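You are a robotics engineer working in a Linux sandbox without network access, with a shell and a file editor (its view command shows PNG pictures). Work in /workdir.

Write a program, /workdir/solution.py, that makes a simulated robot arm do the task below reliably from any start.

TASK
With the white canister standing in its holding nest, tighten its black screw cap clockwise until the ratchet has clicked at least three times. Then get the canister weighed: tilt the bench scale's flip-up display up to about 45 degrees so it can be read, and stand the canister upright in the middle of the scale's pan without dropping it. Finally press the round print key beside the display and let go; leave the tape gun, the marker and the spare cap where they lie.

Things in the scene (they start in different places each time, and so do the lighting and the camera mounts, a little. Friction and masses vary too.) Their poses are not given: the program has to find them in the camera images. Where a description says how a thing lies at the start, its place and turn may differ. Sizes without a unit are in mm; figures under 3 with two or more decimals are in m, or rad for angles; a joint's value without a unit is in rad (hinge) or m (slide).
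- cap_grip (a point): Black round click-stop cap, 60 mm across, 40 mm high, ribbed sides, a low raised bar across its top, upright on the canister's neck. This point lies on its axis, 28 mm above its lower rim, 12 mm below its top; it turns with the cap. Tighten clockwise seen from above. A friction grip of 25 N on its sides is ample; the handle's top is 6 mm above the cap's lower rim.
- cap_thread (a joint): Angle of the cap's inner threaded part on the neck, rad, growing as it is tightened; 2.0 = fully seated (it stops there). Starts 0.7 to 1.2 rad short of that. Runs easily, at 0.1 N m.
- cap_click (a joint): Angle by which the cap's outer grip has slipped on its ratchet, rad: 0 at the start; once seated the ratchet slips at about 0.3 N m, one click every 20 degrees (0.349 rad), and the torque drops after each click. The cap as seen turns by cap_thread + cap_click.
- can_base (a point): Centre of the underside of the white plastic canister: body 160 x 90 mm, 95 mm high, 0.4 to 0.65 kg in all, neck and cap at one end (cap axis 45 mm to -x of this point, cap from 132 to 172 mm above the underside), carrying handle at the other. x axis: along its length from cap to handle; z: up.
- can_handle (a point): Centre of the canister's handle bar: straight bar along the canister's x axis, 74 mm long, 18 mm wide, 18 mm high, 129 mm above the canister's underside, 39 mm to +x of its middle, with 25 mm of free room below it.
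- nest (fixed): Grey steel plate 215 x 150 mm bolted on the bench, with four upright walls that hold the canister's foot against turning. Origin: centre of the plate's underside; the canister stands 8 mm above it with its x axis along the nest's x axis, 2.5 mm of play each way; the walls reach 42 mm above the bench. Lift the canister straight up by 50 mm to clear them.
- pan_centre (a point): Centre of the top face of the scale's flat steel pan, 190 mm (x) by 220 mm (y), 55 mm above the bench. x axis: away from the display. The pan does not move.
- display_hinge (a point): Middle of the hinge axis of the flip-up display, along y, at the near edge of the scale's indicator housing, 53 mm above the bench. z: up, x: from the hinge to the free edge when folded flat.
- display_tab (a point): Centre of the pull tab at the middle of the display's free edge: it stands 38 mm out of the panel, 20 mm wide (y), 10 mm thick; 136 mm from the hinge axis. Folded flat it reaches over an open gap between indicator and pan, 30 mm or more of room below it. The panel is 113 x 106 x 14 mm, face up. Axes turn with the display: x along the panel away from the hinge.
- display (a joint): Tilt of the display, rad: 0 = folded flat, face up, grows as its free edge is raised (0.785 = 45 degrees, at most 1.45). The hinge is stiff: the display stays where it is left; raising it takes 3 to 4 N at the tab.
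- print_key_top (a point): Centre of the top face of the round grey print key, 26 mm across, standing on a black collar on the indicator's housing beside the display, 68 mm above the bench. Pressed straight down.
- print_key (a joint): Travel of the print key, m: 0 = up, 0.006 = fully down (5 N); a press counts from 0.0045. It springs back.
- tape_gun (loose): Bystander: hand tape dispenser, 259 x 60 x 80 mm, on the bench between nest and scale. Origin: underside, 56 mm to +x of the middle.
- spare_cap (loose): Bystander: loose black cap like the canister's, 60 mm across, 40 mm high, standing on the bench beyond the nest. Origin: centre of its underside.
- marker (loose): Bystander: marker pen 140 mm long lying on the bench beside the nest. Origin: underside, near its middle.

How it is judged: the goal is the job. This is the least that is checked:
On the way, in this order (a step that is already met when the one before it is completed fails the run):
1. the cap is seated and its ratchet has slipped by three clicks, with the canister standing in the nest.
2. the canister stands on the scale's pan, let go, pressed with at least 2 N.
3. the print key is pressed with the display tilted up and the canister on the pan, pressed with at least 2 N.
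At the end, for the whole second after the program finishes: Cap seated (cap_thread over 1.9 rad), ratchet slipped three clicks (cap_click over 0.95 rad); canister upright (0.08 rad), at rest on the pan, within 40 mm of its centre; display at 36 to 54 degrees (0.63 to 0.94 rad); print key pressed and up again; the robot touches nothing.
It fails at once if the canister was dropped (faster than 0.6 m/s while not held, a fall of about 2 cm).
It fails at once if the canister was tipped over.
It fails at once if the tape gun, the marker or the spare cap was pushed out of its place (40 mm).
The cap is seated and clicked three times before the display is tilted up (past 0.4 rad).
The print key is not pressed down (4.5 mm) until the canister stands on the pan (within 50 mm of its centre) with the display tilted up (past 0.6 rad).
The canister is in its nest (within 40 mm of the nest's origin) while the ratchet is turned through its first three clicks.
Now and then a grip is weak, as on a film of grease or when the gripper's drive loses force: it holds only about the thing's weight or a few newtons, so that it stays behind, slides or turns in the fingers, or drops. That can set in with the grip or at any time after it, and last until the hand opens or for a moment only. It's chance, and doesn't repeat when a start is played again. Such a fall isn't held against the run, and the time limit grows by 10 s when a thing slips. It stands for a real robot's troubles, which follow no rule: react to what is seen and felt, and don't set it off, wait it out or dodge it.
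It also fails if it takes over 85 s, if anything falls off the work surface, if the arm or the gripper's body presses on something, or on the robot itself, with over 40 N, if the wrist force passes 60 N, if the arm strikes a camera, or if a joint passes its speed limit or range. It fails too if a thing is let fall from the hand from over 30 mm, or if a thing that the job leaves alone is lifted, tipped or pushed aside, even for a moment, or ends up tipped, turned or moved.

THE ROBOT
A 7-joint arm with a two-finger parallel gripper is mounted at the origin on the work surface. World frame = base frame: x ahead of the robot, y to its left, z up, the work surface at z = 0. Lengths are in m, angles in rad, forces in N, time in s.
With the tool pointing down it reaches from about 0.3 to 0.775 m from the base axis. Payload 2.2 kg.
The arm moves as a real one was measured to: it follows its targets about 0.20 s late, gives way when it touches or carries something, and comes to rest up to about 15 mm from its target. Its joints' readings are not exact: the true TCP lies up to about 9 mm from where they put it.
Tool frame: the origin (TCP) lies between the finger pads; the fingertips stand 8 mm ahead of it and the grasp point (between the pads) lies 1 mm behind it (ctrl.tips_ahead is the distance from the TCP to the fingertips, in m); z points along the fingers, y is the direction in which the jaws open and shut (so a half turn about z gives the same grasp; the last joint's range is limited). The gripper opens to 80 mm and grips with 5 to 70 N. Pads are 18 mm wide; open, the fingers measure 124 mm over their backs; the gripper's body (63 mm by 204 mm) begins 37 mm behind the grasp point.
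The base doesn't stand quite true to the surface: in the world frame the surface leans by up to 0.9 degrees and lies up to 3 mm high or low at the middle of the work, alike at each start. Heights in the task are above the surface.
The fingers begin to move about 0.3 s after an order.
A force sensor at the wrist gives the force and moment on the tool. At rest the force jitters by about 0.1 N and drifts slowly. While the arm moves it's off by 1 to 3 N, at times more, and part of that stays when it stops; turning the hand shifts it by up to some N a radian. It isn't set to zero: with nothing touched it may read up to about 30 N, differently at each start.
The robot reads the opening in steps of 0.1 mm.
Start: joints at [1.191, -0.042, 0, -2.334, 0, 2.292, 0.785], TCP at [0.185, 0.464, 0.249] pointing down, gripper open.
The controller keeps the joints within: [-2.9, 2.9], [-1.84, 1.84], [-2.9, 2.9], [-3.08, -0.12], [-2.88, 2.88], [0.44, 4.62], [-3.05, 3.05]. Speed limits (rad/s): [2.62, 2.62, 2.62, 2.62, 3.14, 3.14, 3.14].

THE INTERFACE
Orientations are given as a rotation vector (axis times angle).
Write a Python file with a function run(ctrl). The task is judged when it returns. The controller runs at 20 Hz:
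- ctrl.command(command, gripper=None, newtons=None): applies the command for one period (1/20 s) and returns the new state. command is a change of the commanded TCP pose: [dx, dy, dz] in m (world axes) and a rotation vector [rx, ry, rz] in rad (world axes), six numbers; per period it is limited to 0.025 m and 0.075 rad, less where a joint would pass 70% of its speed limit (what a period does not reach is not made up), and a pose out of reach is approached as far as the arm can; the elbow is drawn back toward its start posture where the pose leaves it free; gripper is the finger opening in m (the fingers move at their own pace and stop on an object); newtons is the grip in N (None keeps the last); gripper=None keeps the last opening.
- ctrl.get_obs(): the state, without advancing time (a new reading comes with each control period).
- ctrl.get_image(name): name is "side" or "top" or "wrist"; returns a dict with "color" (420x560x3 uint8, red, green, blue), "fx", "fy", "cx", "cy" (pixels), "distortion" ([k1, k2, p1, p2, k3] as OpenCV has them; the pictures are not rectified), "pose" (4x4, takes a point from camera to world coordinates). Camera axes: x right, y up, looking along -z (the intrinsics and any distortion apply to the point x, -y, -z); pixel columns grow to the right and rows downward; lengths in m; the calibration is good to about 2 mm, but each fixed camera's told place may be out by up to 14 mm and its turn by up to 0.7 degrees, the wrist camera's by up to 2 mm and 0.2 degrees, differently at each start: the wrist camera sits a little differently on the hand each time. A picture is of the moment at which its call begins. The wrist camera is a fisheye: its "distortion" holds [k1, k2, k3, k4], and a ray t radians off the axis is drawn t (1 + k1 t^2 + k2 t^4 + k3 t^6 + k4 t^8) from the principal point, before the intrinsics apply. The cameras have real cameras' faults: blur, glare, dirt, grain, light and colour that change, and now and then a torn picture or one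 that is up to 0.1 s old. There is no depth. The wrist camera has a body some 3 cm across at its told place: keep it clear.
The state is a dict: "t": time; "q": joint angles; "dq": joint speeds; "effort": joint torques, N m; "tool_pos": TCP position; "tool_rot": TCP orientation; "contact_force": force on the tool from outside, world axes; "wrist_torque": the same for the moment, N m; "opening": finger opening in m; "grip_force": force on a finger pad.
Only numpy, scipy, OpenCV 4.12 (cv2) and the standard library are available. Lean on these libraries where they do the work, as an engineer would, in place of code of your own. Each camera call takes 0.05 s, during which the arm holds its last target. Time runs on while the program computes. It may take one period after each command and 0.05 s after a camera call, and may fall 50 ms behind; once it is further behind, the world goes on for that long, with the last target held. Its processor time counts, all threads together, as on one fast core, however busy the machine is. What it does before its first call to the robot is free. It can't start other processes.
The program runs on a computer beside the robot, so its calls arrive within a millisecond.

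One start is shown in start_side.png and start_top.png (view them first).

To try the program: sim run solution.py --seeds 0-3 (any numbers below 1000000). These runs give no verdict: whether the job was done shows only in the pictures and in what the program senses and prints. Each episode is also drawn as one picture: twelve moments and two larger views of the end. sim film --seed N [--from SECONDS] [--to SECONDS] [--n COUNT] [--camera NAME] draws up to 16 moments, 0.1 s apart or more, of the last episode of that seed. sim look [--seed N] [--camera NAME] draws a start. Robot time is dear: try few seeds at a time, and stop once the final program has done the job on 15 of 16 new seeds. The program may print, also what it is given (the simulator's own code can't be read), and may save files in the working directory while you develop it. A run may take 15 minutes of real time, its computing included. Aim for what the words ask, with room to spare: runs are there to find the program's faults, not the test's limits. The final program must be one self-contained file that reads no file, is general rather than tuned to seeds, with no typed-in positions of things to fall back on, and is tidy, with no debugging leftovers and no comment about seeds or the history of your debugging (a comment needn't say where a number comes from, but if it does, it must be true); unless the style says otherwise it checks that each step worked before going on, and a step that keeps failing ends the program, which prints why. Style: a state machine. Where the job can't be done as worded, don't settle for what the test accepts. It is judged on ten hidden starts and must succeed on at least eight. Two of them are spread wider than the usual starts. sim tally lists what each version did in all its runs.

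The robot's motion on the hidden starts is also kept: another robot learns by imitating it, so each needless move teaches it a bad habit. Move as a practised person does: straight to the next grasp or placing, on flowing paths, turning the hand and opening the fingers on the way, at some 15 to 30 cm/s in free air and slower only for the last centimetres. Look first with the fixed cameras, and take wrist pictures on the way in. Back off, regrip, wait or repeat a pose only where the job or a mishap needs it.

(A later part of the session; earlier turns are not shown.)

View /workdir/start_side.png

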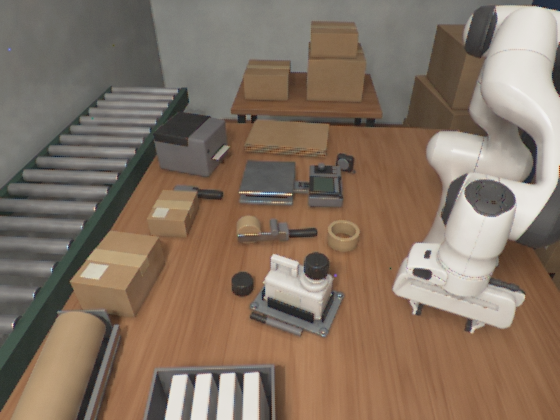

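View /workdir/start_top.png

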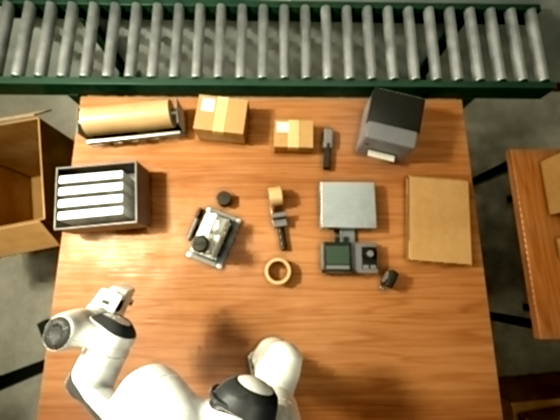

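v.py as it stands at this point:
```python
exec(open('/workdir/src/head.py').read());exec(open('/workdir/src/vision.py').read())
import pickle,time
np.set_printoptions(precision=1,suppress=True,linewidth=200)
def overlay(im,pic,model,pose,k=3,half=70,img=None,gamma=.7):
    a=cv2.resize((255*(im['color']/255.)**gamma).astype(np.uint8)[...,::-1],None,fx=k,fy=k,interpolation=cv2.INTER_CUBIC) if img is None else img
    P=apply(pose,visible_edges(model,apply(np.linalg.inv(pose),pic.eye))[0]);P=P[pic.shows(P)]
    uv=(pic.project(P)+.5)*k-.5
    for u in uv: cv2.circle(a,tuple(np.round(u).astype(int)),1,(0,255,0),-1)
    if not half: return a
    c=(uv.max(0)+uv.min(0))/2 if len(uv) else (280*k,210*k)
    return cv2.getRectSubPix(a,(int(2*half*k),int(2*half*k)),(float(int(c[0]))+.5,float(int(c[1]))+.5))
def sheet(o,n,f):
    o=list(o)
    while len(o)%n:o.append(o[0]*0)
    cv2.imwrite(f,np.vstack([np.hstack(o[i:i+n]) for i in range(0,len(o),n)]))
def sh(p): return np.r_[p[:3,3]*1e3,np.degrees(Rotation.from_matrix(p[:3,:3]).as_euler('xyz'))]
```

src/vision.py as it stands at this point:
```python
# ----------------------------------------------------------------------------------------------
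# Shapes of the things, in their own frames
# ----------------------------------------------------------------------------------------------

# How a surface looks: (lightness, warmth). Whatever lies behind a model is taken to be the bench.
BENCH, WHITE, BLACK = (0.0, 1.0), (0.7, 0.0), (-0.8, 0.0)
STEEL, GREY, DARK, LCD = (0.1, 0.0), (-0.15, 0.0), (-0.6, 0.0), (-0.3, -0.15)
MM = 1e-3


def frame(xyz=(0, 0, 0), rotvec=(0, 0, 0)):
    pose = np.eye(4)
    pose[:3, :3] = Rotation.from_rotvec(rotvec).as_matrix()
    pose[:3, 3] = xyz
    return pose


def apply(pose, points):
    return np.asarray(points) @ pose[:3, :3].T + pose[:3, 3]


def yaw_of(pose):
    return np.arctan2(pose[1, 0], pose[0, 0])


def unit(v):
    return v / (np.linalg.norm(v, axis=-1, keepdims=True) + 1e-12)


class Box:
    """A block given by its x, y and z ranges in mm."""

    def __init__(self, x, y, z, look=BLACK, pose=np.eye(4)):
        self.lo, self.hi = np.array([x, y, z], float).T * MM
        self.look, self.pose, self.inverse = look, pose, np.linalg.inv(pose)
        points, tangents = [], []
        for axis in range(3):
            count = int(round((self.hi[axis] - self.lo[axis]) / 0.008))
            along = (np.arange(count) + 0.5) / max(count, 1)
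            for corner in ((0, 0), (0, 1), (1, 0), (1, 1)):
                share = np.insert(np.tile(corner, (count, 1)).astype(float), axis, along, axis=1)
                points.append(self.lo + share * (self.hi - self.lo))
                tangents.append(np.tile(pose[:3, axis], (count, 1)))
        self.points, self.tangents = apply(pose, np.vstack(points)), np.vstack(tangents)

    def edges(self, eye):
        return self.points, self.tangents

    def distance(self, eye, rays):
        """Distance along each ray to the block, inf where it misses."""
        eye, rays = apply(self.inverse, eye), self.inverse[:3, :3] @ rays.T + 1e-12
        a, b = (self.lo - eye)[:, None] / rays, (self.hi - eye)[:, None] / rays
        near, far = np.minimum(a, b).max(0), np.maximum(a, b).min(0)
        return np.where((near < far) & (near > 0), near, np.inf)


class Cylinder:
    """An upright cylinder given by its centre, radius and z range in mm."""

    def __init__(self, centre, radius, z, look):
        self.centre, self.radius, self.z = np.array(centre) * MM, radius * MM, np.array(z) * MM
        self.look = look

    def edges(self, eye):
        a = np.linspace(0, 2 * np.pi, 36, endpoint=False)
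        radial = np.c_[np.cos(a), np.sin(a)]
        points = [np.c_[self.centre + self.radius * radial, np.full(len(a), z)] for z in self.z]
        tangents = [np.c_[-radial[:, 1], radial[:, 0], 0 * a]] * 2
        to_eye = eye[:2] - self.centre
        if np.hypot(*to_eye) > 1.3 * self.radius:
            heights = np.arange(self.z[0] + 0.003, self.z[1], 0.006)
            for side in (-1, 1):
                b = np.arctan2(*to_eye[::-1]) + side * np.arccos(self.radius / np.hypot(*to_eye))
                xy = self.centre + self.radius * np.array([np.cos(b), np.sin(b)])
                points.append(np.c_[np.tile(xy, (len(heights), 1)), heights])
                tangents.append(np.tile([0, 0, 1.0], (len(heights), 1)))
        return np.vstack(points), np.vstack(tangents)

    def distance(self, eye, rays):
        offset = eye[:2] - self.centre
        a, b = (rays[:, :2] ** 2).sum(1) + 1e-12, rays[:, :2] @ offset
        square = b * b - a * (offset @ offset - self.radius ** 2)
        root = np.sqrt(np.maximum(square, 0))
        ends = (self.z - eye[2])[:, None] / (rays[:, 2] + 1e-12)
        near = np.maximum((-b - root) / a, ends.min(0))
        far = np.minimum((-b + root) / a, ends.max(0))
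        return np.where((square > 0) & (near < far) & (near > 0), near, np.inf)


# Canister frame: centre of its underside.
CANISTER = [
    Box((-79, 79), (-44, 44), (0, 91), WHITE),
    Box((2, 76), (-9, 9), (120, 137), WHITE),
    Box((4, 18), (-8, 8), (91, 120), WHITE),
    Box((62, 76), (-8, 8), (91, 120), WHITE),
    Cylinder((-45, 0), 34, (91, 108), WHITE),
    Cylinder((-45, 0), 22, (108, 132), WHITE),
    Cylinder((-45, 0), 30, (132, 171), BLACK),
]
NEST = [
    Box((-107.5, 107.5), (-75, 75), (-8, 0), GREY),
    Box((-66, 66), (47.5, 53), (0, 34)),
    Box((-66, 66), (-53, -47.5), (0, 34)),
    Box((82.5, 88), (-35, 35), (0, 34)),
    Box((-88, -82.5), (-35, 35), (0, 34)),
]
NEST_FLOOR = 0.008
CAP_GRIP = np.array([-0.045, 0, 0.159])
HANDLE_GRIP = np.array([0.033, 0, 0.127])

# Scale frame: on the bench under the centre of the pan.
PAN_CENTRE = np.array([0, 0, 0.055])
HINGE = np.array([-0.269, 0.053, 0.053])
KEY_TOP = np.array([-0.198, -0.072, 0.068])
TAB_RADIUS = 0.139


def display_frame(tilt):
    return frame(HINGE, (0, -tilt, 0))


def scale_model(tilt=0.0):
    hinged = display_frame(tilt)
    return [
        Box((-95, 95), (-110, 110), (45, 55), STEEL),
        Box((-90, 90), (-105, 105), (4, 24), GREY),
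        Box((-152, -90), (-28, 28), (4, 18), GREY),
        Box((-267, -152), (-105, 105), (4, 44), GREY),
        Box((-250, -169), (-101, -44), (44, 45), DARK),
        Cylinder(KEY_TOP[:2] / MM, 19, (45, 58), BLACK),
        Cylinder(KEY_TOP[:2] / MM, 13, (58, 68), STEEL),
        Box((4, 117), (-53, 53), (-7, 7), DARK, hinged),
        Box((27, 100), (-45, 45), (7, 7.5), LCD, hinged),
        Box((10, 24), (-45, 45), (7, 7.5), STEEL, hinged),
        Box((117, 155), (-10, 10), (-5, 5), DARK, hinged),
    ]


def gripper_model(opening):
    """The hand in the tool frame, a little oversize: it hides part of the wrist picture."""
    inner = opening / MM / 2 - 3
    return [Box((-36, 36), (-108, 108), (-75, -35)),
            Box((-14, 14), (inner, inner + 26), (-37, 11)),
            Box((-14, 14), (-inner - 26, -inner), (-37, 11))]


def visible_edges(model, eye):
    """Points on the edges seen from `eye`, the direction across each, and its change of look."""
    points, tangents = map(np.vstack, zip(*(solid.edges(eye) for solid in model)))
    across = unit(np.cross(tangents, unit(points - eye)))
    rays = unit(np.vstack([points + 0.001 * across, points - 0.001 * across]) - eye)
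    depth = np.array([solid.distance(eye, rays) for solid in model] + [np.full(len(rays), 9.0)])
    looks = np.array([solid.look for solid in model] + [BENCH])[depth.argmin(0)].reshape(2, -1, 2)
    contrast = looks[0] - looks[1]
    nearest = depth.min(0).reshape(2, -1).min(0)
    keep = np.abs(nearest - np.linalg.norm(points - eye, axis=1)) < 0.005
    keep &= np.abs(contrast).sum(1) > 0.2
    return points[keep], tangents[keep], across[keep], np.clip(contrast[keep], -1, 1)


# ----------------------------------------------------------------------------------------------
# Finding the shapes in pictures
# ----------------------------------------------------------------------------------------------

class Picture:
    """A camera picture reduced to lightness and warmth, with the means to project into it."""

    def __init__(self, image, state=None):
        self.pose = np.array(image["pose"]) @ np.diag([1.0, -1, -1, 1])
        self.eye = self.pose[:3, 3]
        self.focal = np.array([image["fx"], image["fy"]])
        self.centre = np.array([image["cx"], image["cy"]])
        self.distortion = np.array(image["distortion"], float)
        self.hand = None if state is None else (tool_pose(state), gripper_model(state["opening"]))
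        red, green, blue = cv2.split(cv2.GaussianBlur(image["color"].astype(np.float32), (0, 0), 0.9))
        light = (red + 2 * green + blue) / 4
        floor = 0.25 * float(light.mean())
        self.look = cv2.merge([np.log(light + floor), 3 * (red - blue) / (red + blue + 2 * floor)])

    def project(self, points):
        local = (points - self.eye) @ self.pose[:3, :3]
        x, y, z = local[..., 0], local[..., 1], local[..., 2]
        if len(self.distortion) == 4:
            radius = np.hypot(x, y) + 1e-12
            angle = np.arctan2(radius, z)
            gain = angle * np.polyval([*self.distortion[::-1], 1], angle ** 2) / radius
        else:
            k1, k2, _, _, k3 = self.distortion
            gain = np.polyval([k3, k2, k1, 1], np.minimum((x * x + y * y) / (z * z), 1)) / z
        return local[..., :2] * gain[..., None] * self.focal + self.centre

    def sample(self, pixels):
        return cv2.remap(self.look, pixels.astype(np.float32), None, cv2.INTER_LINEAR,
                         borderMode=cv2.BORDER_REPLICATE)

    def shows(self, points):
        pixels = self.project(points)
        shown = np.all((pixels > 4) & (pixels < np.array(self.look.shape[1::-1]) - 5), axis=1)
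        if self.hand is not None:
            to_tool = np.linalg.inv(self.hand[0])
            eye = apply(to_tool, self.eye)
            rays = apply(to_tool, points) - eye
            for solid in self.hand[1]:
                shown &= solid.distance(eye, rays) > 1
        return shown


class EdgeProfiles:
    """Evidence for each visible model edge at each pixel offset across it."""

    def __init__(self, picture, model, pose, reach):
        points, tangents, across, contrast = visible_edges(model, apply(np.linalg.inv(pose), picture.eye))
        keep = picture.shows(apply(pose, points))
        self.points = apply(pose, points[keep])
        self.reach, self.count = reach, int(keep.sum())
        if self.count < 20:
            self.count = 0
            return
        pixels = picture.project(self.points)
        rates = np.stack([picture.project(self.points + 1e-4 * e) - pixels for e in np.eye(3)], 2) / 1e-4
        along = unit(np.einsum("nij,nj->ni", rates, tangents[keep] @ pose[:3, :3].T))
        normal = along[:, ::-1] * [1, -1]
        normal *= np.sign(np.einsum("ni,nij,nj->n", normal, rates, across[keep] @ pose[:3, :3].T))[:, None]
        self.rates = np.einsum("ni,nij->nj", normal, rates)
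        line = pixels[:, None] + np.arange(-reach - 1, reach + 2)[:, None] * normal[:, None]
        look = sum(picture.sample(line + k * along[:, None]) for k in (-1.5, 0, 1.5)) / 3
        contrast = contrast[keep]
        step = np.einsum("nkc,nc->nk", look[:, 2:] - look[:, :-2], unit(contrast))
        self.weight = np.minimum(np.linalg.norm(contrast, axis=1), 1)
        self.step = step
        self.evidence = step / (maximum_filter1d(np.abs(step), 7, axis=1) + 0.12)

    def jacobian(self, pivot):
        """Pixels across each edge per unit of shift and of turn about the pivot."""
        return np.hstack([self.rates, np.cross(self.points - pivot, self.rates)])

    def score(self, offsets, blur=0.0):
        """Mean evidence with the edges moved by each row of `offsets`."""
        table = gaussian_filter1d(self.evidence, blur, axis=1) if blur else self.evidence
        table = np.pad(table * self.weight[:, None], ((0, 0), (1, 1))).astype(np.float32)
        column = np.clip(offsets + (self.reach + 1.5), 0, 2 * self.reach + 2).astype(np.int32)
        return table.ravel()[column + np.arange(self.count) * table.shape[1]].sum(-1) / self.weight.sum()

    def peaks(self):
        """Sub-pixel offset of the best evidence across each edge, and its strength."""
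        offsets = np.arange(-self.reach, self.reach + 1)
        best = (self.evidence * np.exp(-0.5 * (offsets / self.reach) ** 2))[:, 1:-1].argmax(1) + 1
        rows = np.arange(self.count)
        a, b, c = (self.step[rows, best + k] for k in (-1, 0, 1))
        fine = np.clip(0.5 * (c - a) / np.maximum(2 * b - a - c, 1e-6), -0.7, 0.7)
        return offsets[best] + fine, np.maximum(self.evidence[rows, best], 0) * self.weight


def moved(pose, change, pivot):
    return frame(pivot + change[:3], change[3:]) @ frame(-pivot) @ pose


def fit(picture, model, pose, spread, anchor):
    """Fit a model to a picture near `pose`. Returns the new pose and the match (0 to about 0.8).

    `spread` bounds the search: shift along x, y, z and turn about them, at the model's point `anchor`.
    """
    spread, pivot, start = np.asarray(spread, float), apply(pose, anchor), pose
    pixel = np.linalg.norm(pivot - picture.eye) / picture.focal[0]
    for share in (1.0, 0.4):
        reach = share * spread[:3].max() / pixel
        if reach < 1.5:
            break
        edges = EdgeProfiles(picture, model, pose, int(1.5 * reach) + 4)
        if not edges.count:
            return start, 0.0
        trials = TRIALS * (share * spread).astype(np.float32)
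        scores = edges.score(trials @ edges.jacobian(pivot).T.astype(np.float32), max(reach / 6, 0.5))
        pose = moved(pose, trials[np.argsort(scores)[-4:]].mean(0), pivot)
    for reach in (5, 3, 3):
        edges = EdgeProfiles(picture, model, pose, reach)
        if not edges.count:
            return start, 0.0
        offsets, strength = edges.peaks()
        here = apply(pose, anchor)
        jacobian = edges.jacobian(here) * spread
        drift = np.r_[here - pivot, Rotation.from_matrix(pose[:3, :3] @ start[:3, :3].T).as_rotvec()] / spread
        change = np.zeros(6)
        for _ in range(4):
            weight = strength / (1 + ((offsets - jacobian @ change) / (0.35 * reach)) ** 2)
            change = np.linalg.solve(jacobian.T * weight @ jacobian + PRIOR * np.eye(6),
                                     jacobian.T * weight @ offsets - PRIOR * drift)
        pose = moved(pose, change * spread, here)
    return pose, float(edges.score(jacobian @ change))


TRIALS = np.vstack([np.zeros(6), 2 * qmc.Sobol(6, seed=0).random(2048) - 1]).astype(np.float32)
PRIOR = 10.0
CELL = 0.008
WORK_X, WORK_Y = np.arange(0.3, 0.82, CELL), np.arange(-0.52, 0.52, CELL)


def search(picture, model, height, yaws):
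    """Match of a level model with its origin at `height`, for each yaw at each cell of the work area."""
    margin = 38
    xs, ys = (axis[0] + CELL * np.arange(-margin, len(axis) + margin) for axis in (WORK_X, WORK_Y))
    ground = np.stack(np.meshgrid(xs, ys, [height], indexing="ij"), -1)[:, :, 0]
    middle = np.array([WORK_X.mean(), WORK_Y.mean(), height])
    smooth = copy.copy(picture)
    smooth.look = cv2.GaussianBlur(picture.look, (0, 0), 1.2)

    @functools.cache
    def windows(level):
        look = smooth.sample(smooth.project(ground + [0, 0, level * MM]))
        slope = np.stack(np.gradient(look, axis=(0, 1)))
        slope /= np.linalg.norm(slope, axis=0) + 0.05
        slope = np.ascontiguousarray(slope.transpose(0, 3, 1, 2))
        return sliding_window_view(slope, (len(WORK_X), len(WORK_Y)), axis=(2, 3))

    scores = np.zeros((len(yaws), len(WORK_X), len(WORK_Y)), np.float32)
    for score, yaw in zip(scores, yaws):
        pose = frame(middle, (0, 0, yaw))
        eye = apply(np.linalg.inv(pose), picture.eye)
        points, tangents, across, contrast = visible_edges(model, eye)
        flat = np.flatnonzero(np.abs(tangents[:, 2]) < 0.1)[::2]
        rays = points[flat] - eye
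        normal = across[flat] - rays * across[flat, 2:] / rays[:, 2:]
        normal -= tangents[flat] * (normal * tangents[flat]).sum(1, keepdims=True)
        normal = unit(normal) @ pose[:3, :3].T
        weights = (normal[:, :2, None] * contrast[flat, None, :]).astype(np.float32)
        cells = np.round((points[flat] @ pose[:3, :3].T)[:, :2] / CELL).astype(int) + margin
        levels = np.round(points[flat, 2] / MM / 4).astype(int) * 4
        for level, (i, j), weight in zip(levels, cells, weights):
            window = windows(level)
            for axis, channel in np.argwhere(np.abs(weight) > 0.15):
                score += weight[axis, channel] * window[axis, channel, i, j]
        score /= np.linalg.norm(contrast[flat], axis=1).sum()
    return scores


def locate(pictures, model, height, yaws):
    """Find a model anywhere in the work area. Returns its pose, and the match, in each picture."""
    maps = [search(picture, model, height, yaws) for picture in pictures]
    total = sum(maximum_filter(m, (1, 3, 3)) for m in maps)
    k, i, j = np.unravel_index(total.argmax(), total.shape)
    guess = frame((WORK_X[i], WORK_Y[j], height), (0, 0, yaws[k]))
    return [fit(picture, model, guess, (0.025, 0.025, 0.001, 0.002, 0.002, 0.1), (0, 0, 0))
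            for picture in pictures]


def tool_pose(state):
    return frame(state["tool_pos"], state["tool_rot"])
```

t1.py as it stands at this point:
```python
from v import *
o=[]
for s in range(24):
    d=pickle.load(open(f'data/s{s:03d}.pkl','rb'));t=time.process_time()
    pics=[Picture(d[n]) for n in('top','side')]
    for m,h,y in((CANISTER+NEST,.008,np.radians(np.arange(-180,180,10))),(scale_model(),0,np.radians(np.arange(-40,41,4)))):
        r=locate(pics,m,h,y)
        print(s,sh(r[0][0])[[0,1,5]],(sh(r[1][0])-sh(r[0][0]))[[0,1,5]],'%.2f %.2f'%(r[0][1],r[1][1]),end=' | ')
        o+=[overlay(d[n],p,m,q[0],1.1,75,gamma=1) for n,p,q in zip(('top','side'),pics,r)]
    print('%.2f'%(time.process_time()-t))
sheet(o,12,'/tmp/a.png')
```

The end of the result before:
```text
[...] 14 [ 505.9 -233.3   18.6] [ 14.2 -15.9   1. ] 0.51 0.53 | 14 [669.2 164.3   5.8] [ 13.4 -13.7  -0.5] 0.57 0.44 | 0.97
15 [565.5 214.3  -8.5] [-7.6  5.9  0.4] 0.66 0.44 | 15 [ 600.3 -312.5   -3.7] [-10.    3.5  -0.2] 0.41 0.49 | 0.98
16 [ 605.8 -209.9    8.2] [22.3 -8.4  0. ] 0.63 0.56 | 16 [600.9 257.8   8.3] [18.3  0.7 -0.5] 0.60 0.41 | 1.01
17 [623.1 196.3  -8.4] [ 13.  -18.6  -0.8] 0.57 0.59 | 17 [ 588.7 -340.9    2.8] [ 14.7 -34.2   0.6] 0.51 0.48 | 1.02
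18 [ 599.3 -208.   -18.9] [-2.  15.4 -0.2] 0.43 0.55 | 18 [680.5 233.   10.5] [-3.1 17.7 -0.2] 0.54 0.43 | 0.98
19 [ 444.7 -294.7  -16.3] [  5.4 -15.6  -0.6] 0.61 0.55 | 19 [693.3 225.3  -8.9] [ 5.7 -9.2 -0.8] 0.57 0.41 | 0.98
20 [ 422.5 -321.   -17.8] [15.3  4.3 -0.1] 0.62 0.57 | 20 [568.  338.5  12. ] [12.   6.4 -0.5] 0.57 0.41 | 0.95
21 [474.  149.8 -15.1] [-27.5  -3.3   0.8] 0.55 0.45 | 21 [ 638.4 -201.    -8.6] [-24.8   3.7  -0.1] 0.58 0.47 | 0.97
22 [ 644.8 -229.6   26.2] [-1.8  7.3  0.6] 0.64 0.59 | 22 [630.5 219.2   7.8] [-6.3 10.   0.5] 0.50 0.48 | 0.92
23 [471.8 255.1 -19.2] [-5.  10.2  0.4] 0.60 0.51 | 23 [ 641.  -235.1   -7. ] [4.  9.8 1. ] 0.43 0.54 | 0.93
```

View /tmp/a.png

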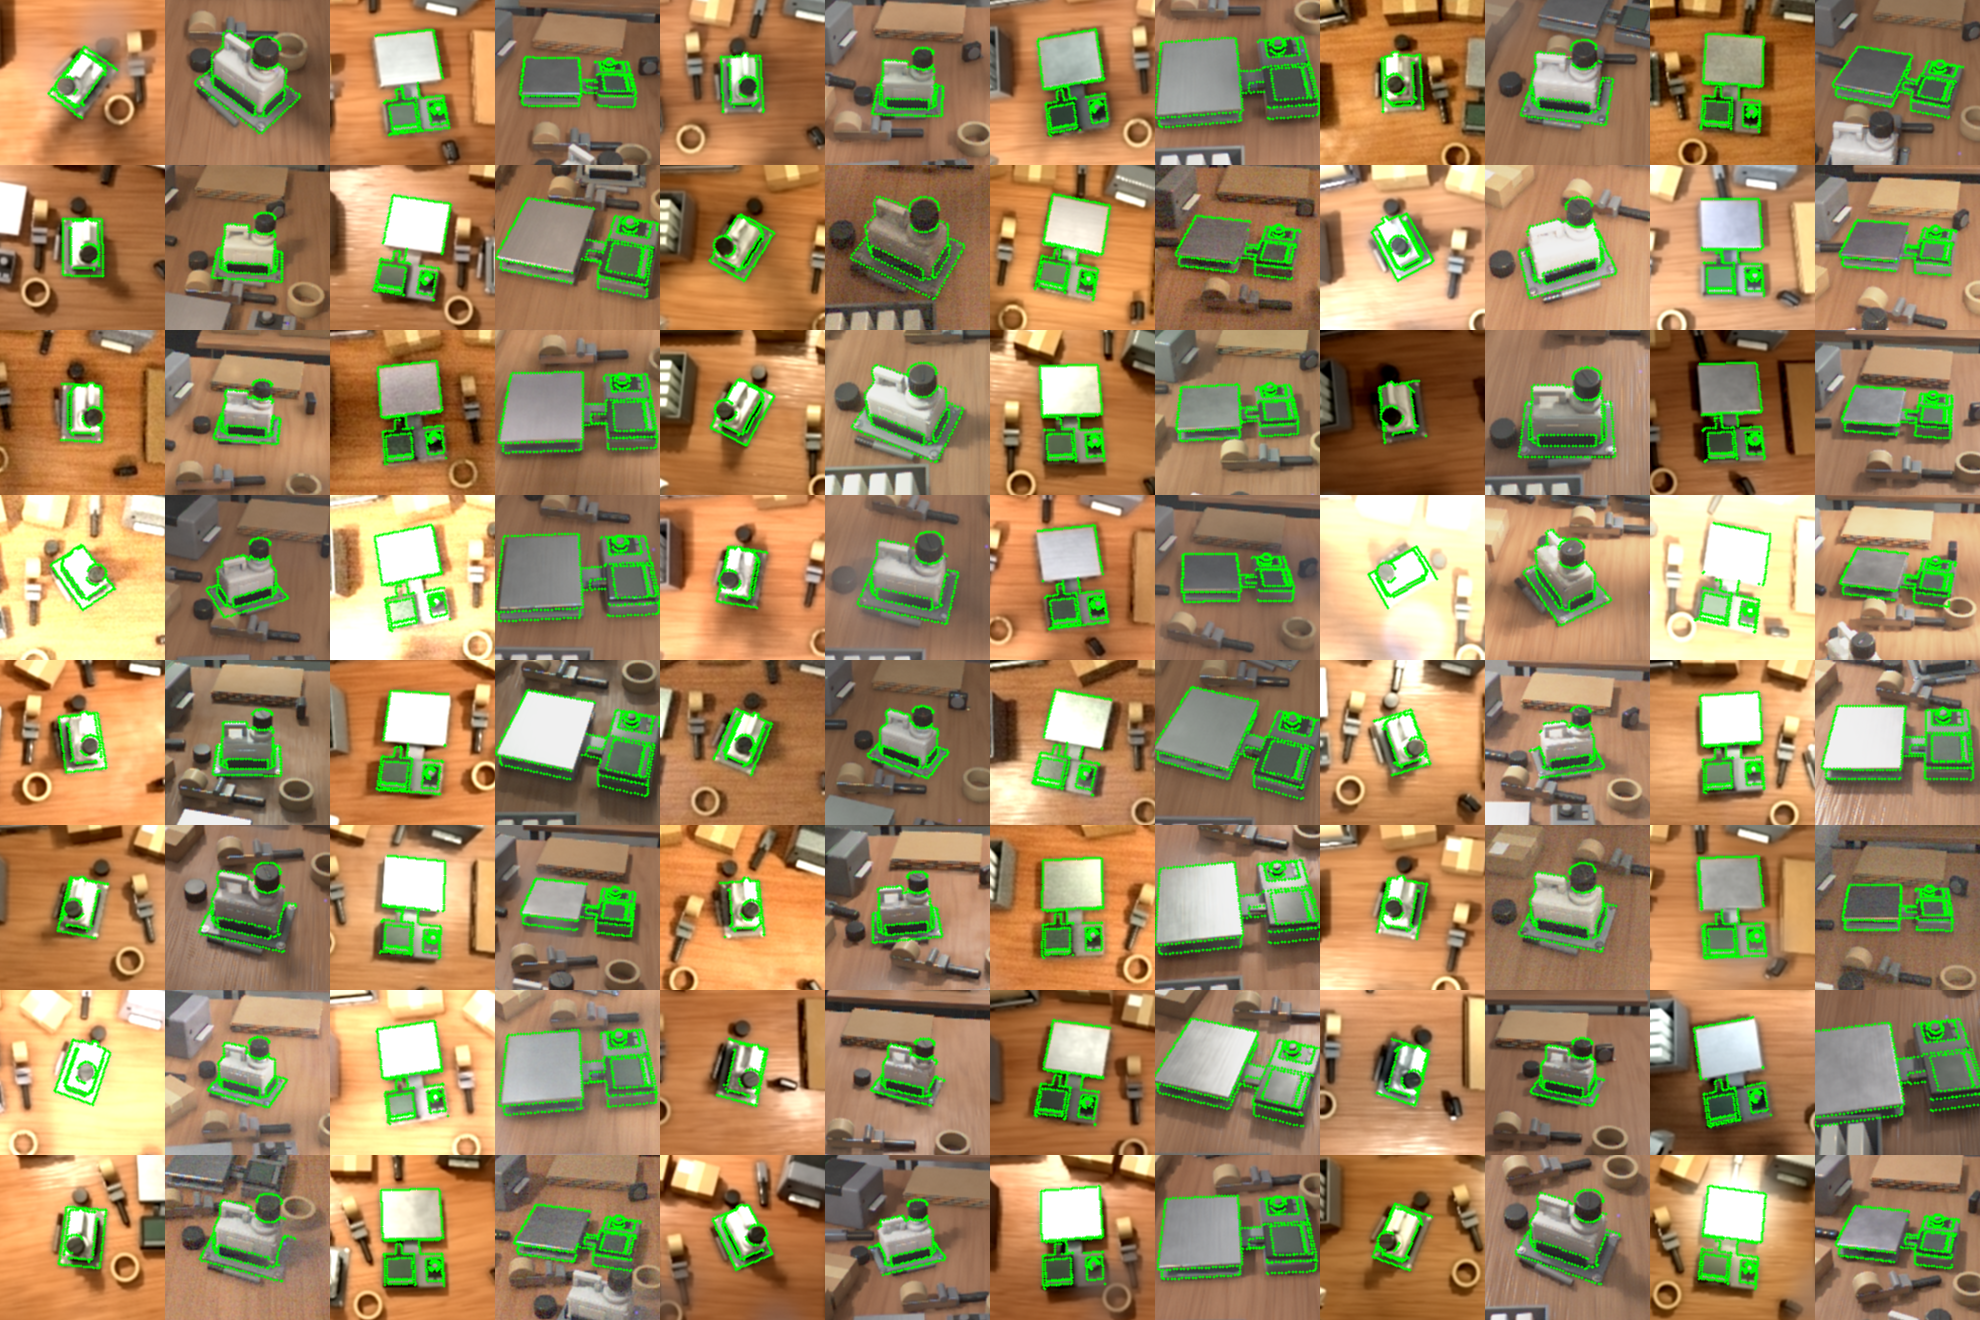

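```bash
cd /workdir; cat > t2.py <<'E'
from v import *
log,ims=pickle.load(open('data/survey1.pkl','rb'))
o=[]
for idx,m,g,anc in(([1,2,3,5,7,10,11,12],scale_model(),frame((.613,.285,0),(0,0,.146)),(-.134,.053,.053)),([13,14,15,16,17,18,19,21],CANISTER+NEST,frame((.533,-.157,.008),(0,0,-.01)),CAP_GRIP)):
  for i in idx:
    k,st,im=ims[i];t=time.process_time();p=Picture(im,st)
    q,s=fit(p,m,g,(.025,.025,.012,.015,.015,.04),anc)
    print(i,k,apply(q,anc)*1e3,sh(q),'%.2f %.3f'%(s,time.process_time()-t))
    o.append(overlay(im,p,m,q,1.6,150))
sheet(o,4,'/tmp/a.png')
E
export OMP_NUM_THREADS=1 OPENBLAS_NUM_THREADS=1; python3 t2.py
```

View /tmp/a.png

```text
1 still [489.9 310.   54.1] [629.2 273.9   0.7  -0.4   0.4   7.2] 0.43 0.057
2 mov [489.7 310.6  55.2] [629.5 275.4   2.6  -0.4   0.    7.6] 0.44 0.043
3 still [487.2 309.6  55.3] [627.4 275.4   3.   -0.2  -0.2   7.9] 0.57 0.027
5 still [485.  310.   54.9] [625.6 276.6   3.1  -0.1  -0.4   8.2] 0.44 0.027
7 still [487.1 310.6  57.9] [627.5 278.    5.1  -0.4   0.1   8.7] 0.45 0.030
10 mov [486.5 308.4  57.2] [626.7 274.5   4.4  -0.1  -0.1   8. ] 0.39 0.023
11 still [488.7 306.   53. ] [629.5 272.4   1.9  -0.5  -0.6   8.2] 0.37 0.034
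12 mov [487.2 311.2  45.9] [627.5 275.9  -5.5  -0.2  -0.6   7.4] 0.36 0.029
13 still [ 500.9 -170.9  170.9] [ 547.8 -172.8   12.5   -0.2   -0.7   -1.7] 0.56 0.023
14 mov [ 501.1 -171.5  171.9] [ 547.4 -172.7   13.3   -0.    -0.5   -1.4] 0.55 0.021
15 still [ 498.1 -171.1  168.1] [ 544.5 -174.4    9.5   -0.7   -0.5   -1.5] 0.50 0.021
16 mov [ 498.6 -171.1  164.8] [ 544.1 -173.8    6.    -0.6   -0.2   -1.3] 0.48 0.021
17 still [ 499.1 -169.2  171.4] [ 545.  -173.3   12.7   -1.    -0.4   -1.7] 0.55 0.021
18 mov [ 500.7 -169.5  170.5] [ 546.5 -173.2   11.8   -0.9   -0.3   -1.6] 0.52 0.022
19 still [ 501.4 -169.6  172.1] [ 546.8 -172.1   13.2   -0.5   -0.2   -1.3] 0.43 0.022
21 still [ 499.  -174.5  169.9] [ 543.8 -178.2   10.9   -1.1    0.1   -1. ] 0.43 0.022
```

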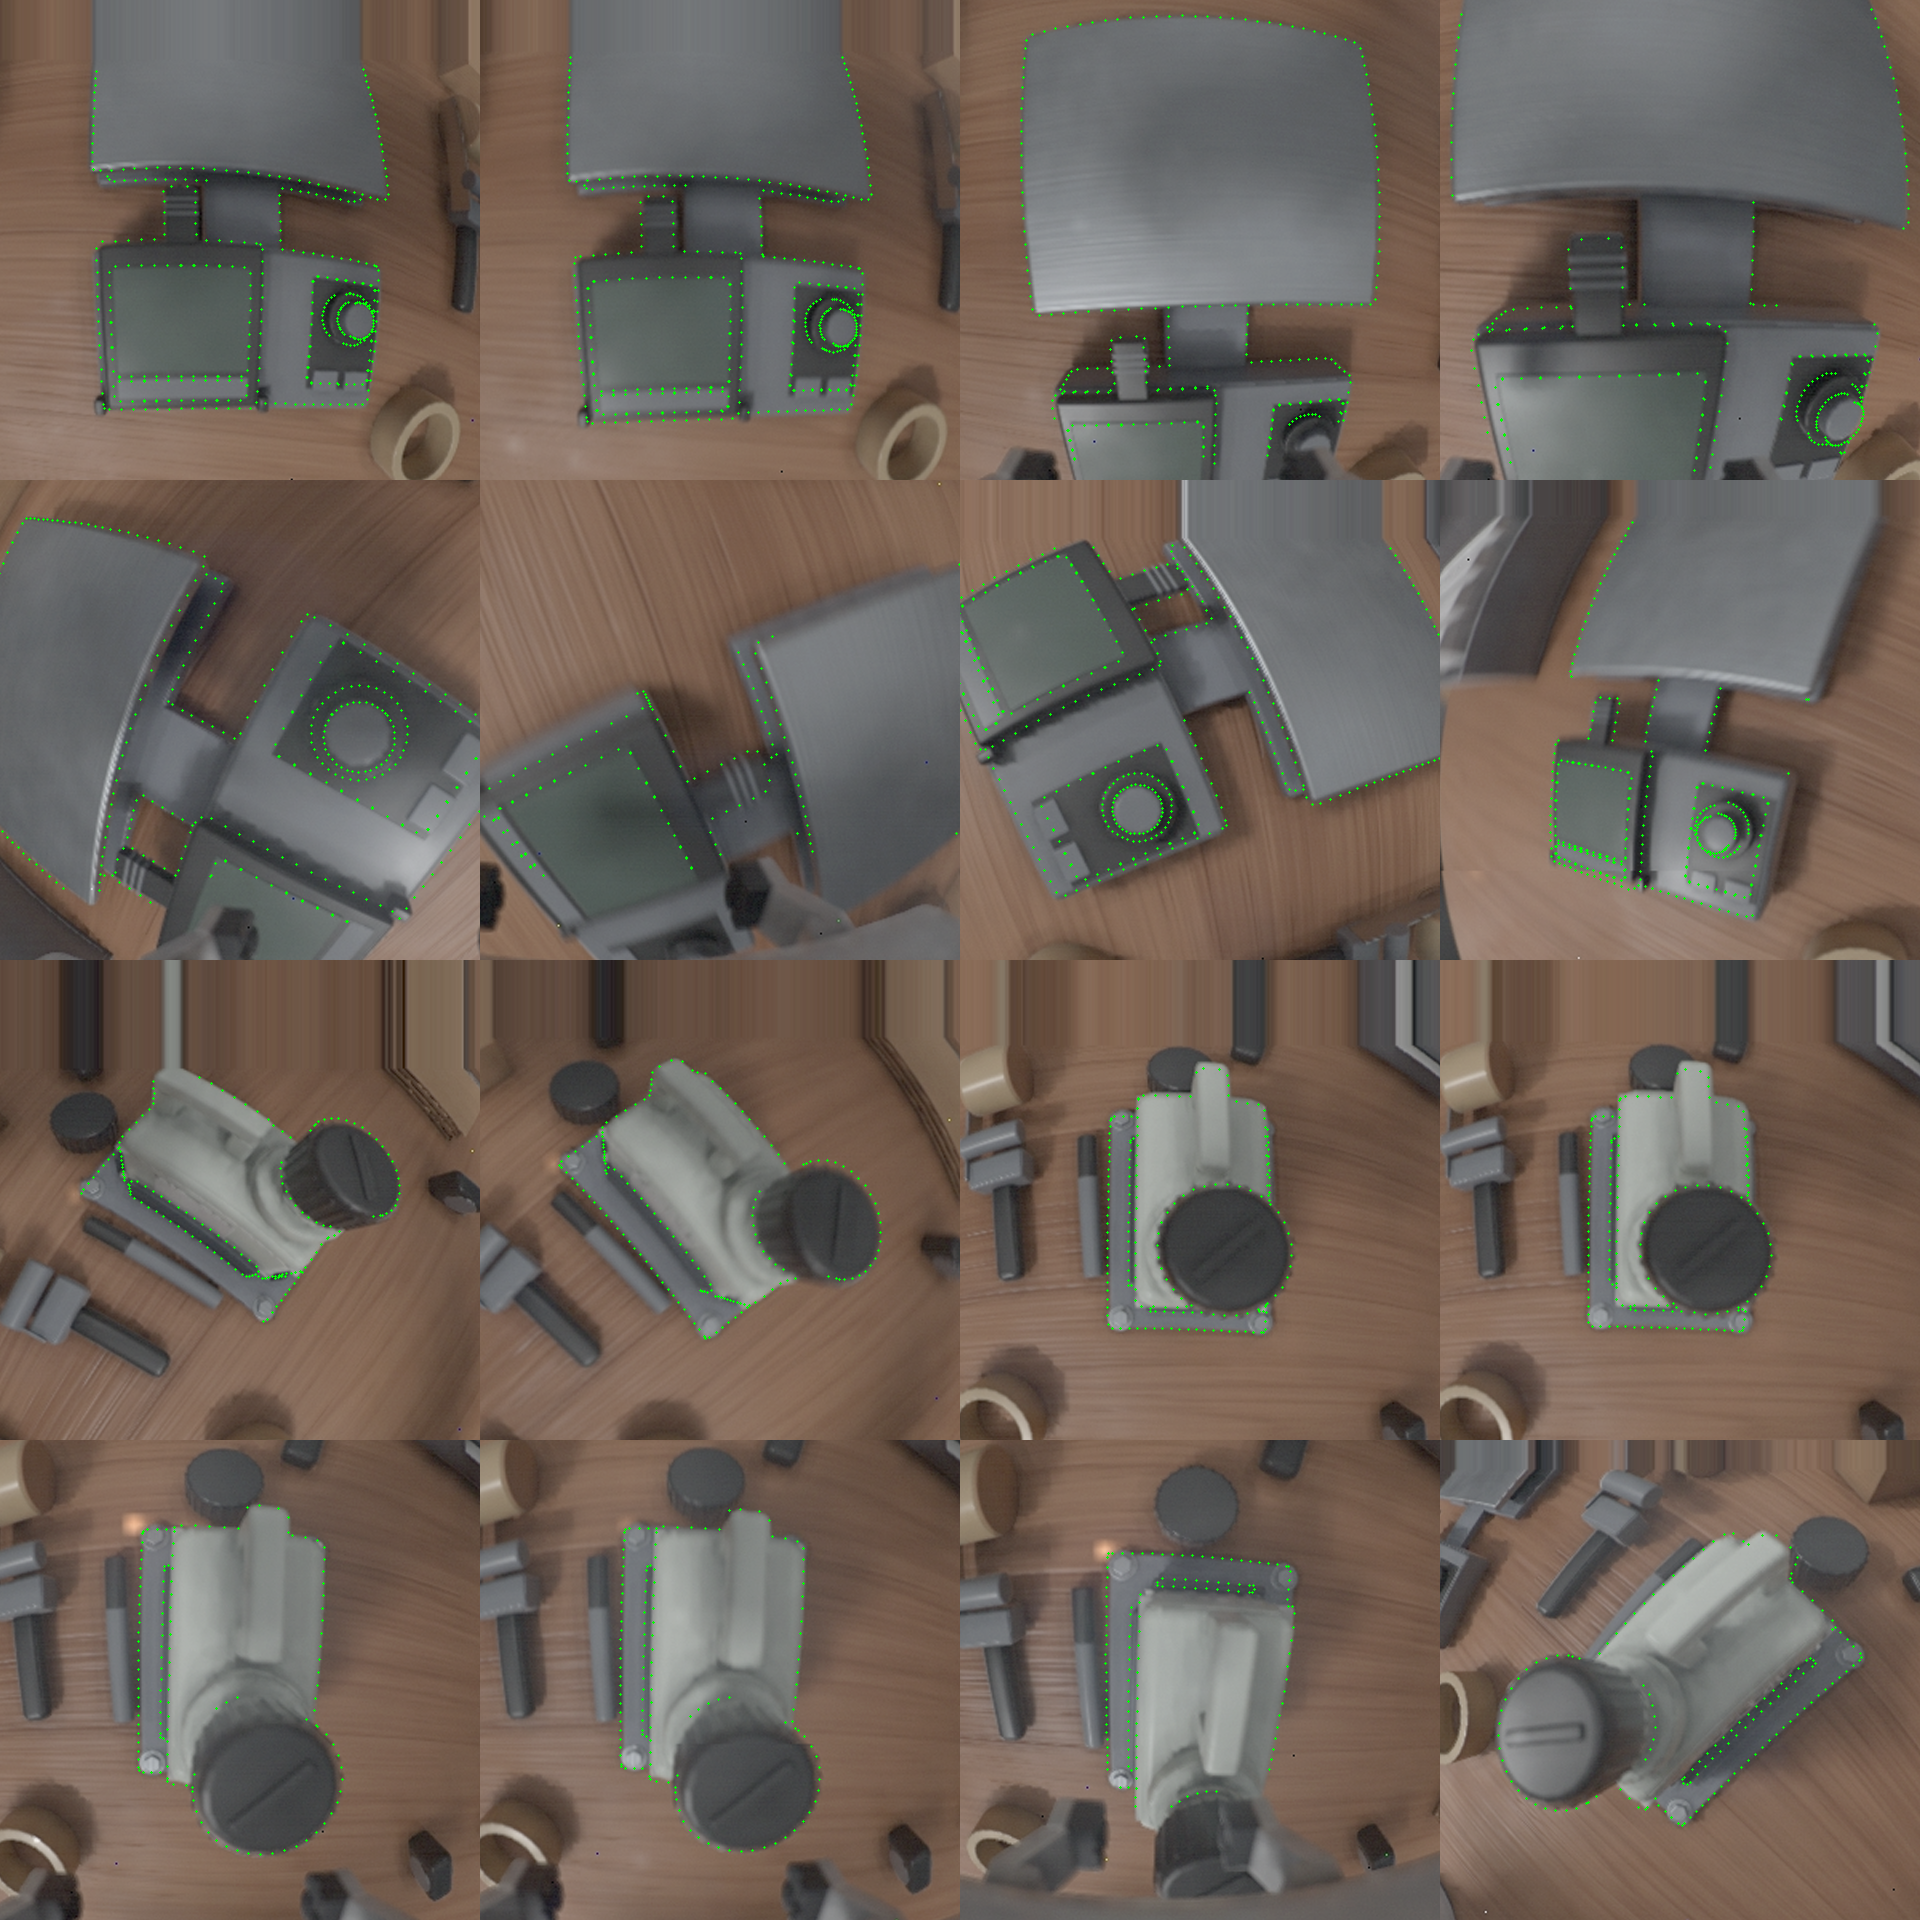

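```bash
cd /workdir; python3 - <<'E'
s=open('src/vision.py').read()
a=s.index("    rays = unit(np.vstack([points + 0.001");b=s.index("    return points[keep], tangents[keep], across")
s=s[:a]+'''    sight = points - eye
    seen = np.min([solid.distance(eye, unit(sight)) for solid in model], 0) > np.linalg.norm(sight, axis=1) - 0.001
    points, tangents, across = points[seen], tangents[seen], across[seen]
    rays = unit(np.vstack([points + 0.001 * across, points - 0.001 * across]) - eye)
    depth = np.array([solid.distance(eye, rays) for solid in model] + [np.full(len(rays), 9.0)])
    looks = np.array([solid.look for solid in model] + [BENCH])[depth.argmin(0)].reshape(2, -1, 2)
    contrast = looks[0] - looks[1]
    keep = np.abs(contrast).sum(1) > 0.2
'''+s[b:]
s=s.replace("maximum_filter(m, (1, 3, 3))","maximum_filter(m, (1, 4, 4))").replace("(0.025, 0.025, 0.001, 0.002, 0.002, 0.1)","(0.03, 0.03, 0.001, 0.002, 0.002, 0.1)")
open('src/vision.py','w').write(s)
E
cat > cal.py <<'E'
from v import *
log,ims=pickle.load(open('data/survey1.pkl','rb'))
def sm(p):
    g=lambda *k:[p[a] for a in k]
    h=frame((p['hx']*MM,p['hy']*MM,.053))
    return [Box((-95,95),(-110,110),(p['pz'],55),STEEL),Box((-p['bx'],p['bx']),(-p['by'],p['by']),g('bz0','bz1'),GREY),
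    Box((p['x1'],-p['bx']),(-p['ry'],p['ry']),g('bz0','rz'),GREY),Box(g('x0','x1'),g('y0','y1'),g('z0','z1'),GREY),
    Box(g('px0','px1'),g('py0','py1'),(p['z1'],p['z1']+1),DARK),Cylinder(g('kx','ky'),p['cr'],(p['z1']+1,p['cz']),BLACK),Cylinder(g('kx','ky'),13,(p['cz'],68),STEEL),
    Box((4,117),(-53,53),(-7,7),DARK,h),Box(g('l0','l1'),(-p['ly'],p['ly']),(7,7.5),LCD,h),Box(g('s0','s1'),(-p['ly'],p['ly']),(7,7.5),STEEL,h),Box((117,155),(-10,10),(-5,5),DARK,h)]
ps=dict(hx=-269,hy=53,pz=45,bx=90,by=105,bz0=4,bz1=24,ry=28,rz=18,x0=-267,x1=-152,y0=-105,y1=105,z0=4,z1=44,px0=-250,px1=-169,py0=-101,py1=-44,kx=-198,ky=-72,cr=19,cz=58,l0=27,l1=100,ly=45,s0=10,s1=24)
def cm(p):
    return [Box((-p['x'],p['x']),(-p['y'],p['y']),(0,p['z']),WHITE)]+CANISTER[1:6]+[Cylinder((-45,0),p['r'],(132,p['t']),BLACK),NEST[0],
    Box((-p['a'],p['a']),(47.5,p['w']),(0,34)),Box((-p['a'],p['a']),(-p['w'],-47.5),(0,34)),Box((82.5,p['w']+35),(-p['b'],p['b']),(0,34)),Box((-p['w']-35,-82.5),(-p['b'],p['b']),(0,34))]
pc=dict(x=79,y=44,z=91,r=30,t=171,a=66,w=53,b=35)
import sys
for mk,p,idx,g,anc,h,yw in[(sm,ps,[1,2,3,4,5,6,7,8,10,11],frame((.627,.275,0),(0,0,.14)),(-.134,.053,.053),0,np.arange(-20,21,4)),(cm,pc,[13,14,15,16,17,18,19,20,21],frame((.545,-.173,.011),(0,0,-.02)),CAP_GRIP,.008,np.arange(-60,61,10))][int(sys.argv[1]):][:1]:
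    V=[[Picture(ims[i][2],ims[i][1]),g] for i in idx]
    for s in(1,3,6,13,16,20,15,23):
        d=pickle.load(open(f'data/s{s:03d}.pkl','rb'));pics=[Picture(d[n]) for n in('top','side')]
        V.append([pics[1],locate(pics,mk(p),h,np.radians(yw))[1][0]])
    def sc(p):
        m=mk(p);t=0
        for pic,q in V:
            e=EdgeProfiles(pic,m,q,2)
            if e.count: t+=(np.tanh(e.step[:,2]/.5)*e.weight).sum()/(e.weight.sum()*.5+50)
        return t
    for it in range(4):
        for v in V: v[1]=fit(v[0],mk(p),v[1],(.008,.008,.008,.015,.015,.02),anc)[0]
        for k in p:
            c=[p[k]+d*(1 if it<2 else .5) for d in(0,-3,-2,-1,1,2,3)];p[k]=c[int(np.argmax([sc({**p,k:x}) for x in c]))]
        print(sc(p),p)
E
export OMP_NUM_THREADS=1 OPENBLAS_NUM_THREADS=1; python3 cal.py 0 >/tmp/c0 & python3 cal.py 1; wait; cat /tmp/c0
```

```text
10.051908054329422 {'x': 79, 'y': 44, 'z': 90, 'r': 29, 't': 169, 'a': 64, 'w': 53, 'b': 36}
10.236117305576887 {'x': 79, 'y': 44, 'z': 90, 'r': 29, 't': 168, 'a': 64, 'w': 53, 'b': 36}
10.3763240285183 {'x': 78.0, 'y': 43.5, 'z': 90.0, 'r': 29.0, 't': 167.5, 'a': 64.0, 'w': 53.5, 'b': 36.5}
10.48131233126114 {'x': 78.0, 'y': 43.0, 'z': 90.5, 'r': 29.0, 't': 167.5, 'a': 63.5, 'w': 53.0, 'b': 36.5}
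10.073541512076611 {'hx': -268, 'hy': 53, 'pz': 48, 'bx': 93, 'by': 107, 'bz0': 2, 'bz1': 23, 'ry': 29, 'rz': 19, 'x0': -269, 'x1': -152, 'y0': -106, 'y1': 108, 'z0': 3, 'z1': 44, 'px0': -247, 'px1': -170, 'py0': -104, 'py1': -44, 'kx': -198, 'ky': -73, 'cr': 22, 'cz': 59, 'l0': 25, 'l1': 99, 'ly': 45, 's0': 11, 's1': 27}
10.597793682205792 {'hx': -268, 'hy': 52, 'pz': 50, 'bx': 94, 'by': 108, 'bz0': 2, 'bz1': 23, 'ry': 29, 'rz': 19, 'x0': -269, 'x1': -152, 'y0': -106, 'y1': 109, 'z0': 4, 'z1': 44, 'px0': -244, 'px1': -170, 'py0': -104, 'py1': -44, 'kx': -198, 'ky': -73, 'cr': 22, 'cz': 59, 'l0': 25, 'l1': 99, 'ly': 43, 's0': 12, 's1': 26}
10.780961882652747 {'hx': -268.0, 'hy': 52.0, 'pz': 50.0, 'bx': 94.5, 'by': 108.0, 'bz0': 2.5, 'bz1': 23.0, 'ry': 29.0, 'rz': 19.0, 'x0': -268.5, 'x1': -152.0, 'y0': -105.5, 'y1': 109.0, 'z0': 4.5, 'z1': 44.5, 'px0': -242.5, 'px1': -170.0, 'py0': -104.0, 'py1': -44.0, 'kx': -197.5, 'ky': -73.0, 'cr': 21.5, 'cz': 60.0, 'l0': 26.0, 'l1': 99.5, 'ly': 43.5, 's0': 11.5, 's1': 26.0}
10.899394525880448 {'hx': -268.0, 'hy': 52.0, 'pz': 50.0, 'bx': 94.5, 'by': 108.0, 'bz0': 2.5, 'bz1': 23.0, 'ry': 29.5, 'rz': 18.5, 'x0': -268.5, 'x1': -152.0, 'y0': -105.5, 'y1': 109.0, 'z0': 3.5, 'z1': 44.5, 'px0': -241.0, 'px1': -170.0, 'py0': -104.0, 'py1': -44.0, 'kx': -197.5, 'ky': -73.0, 'cr': 20.0, 'cz': 61.5, 'l0': 26.0, 'l1': 99.5, 'ly': 43.5, 's0': 12.0, 's1': 26.0}
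```

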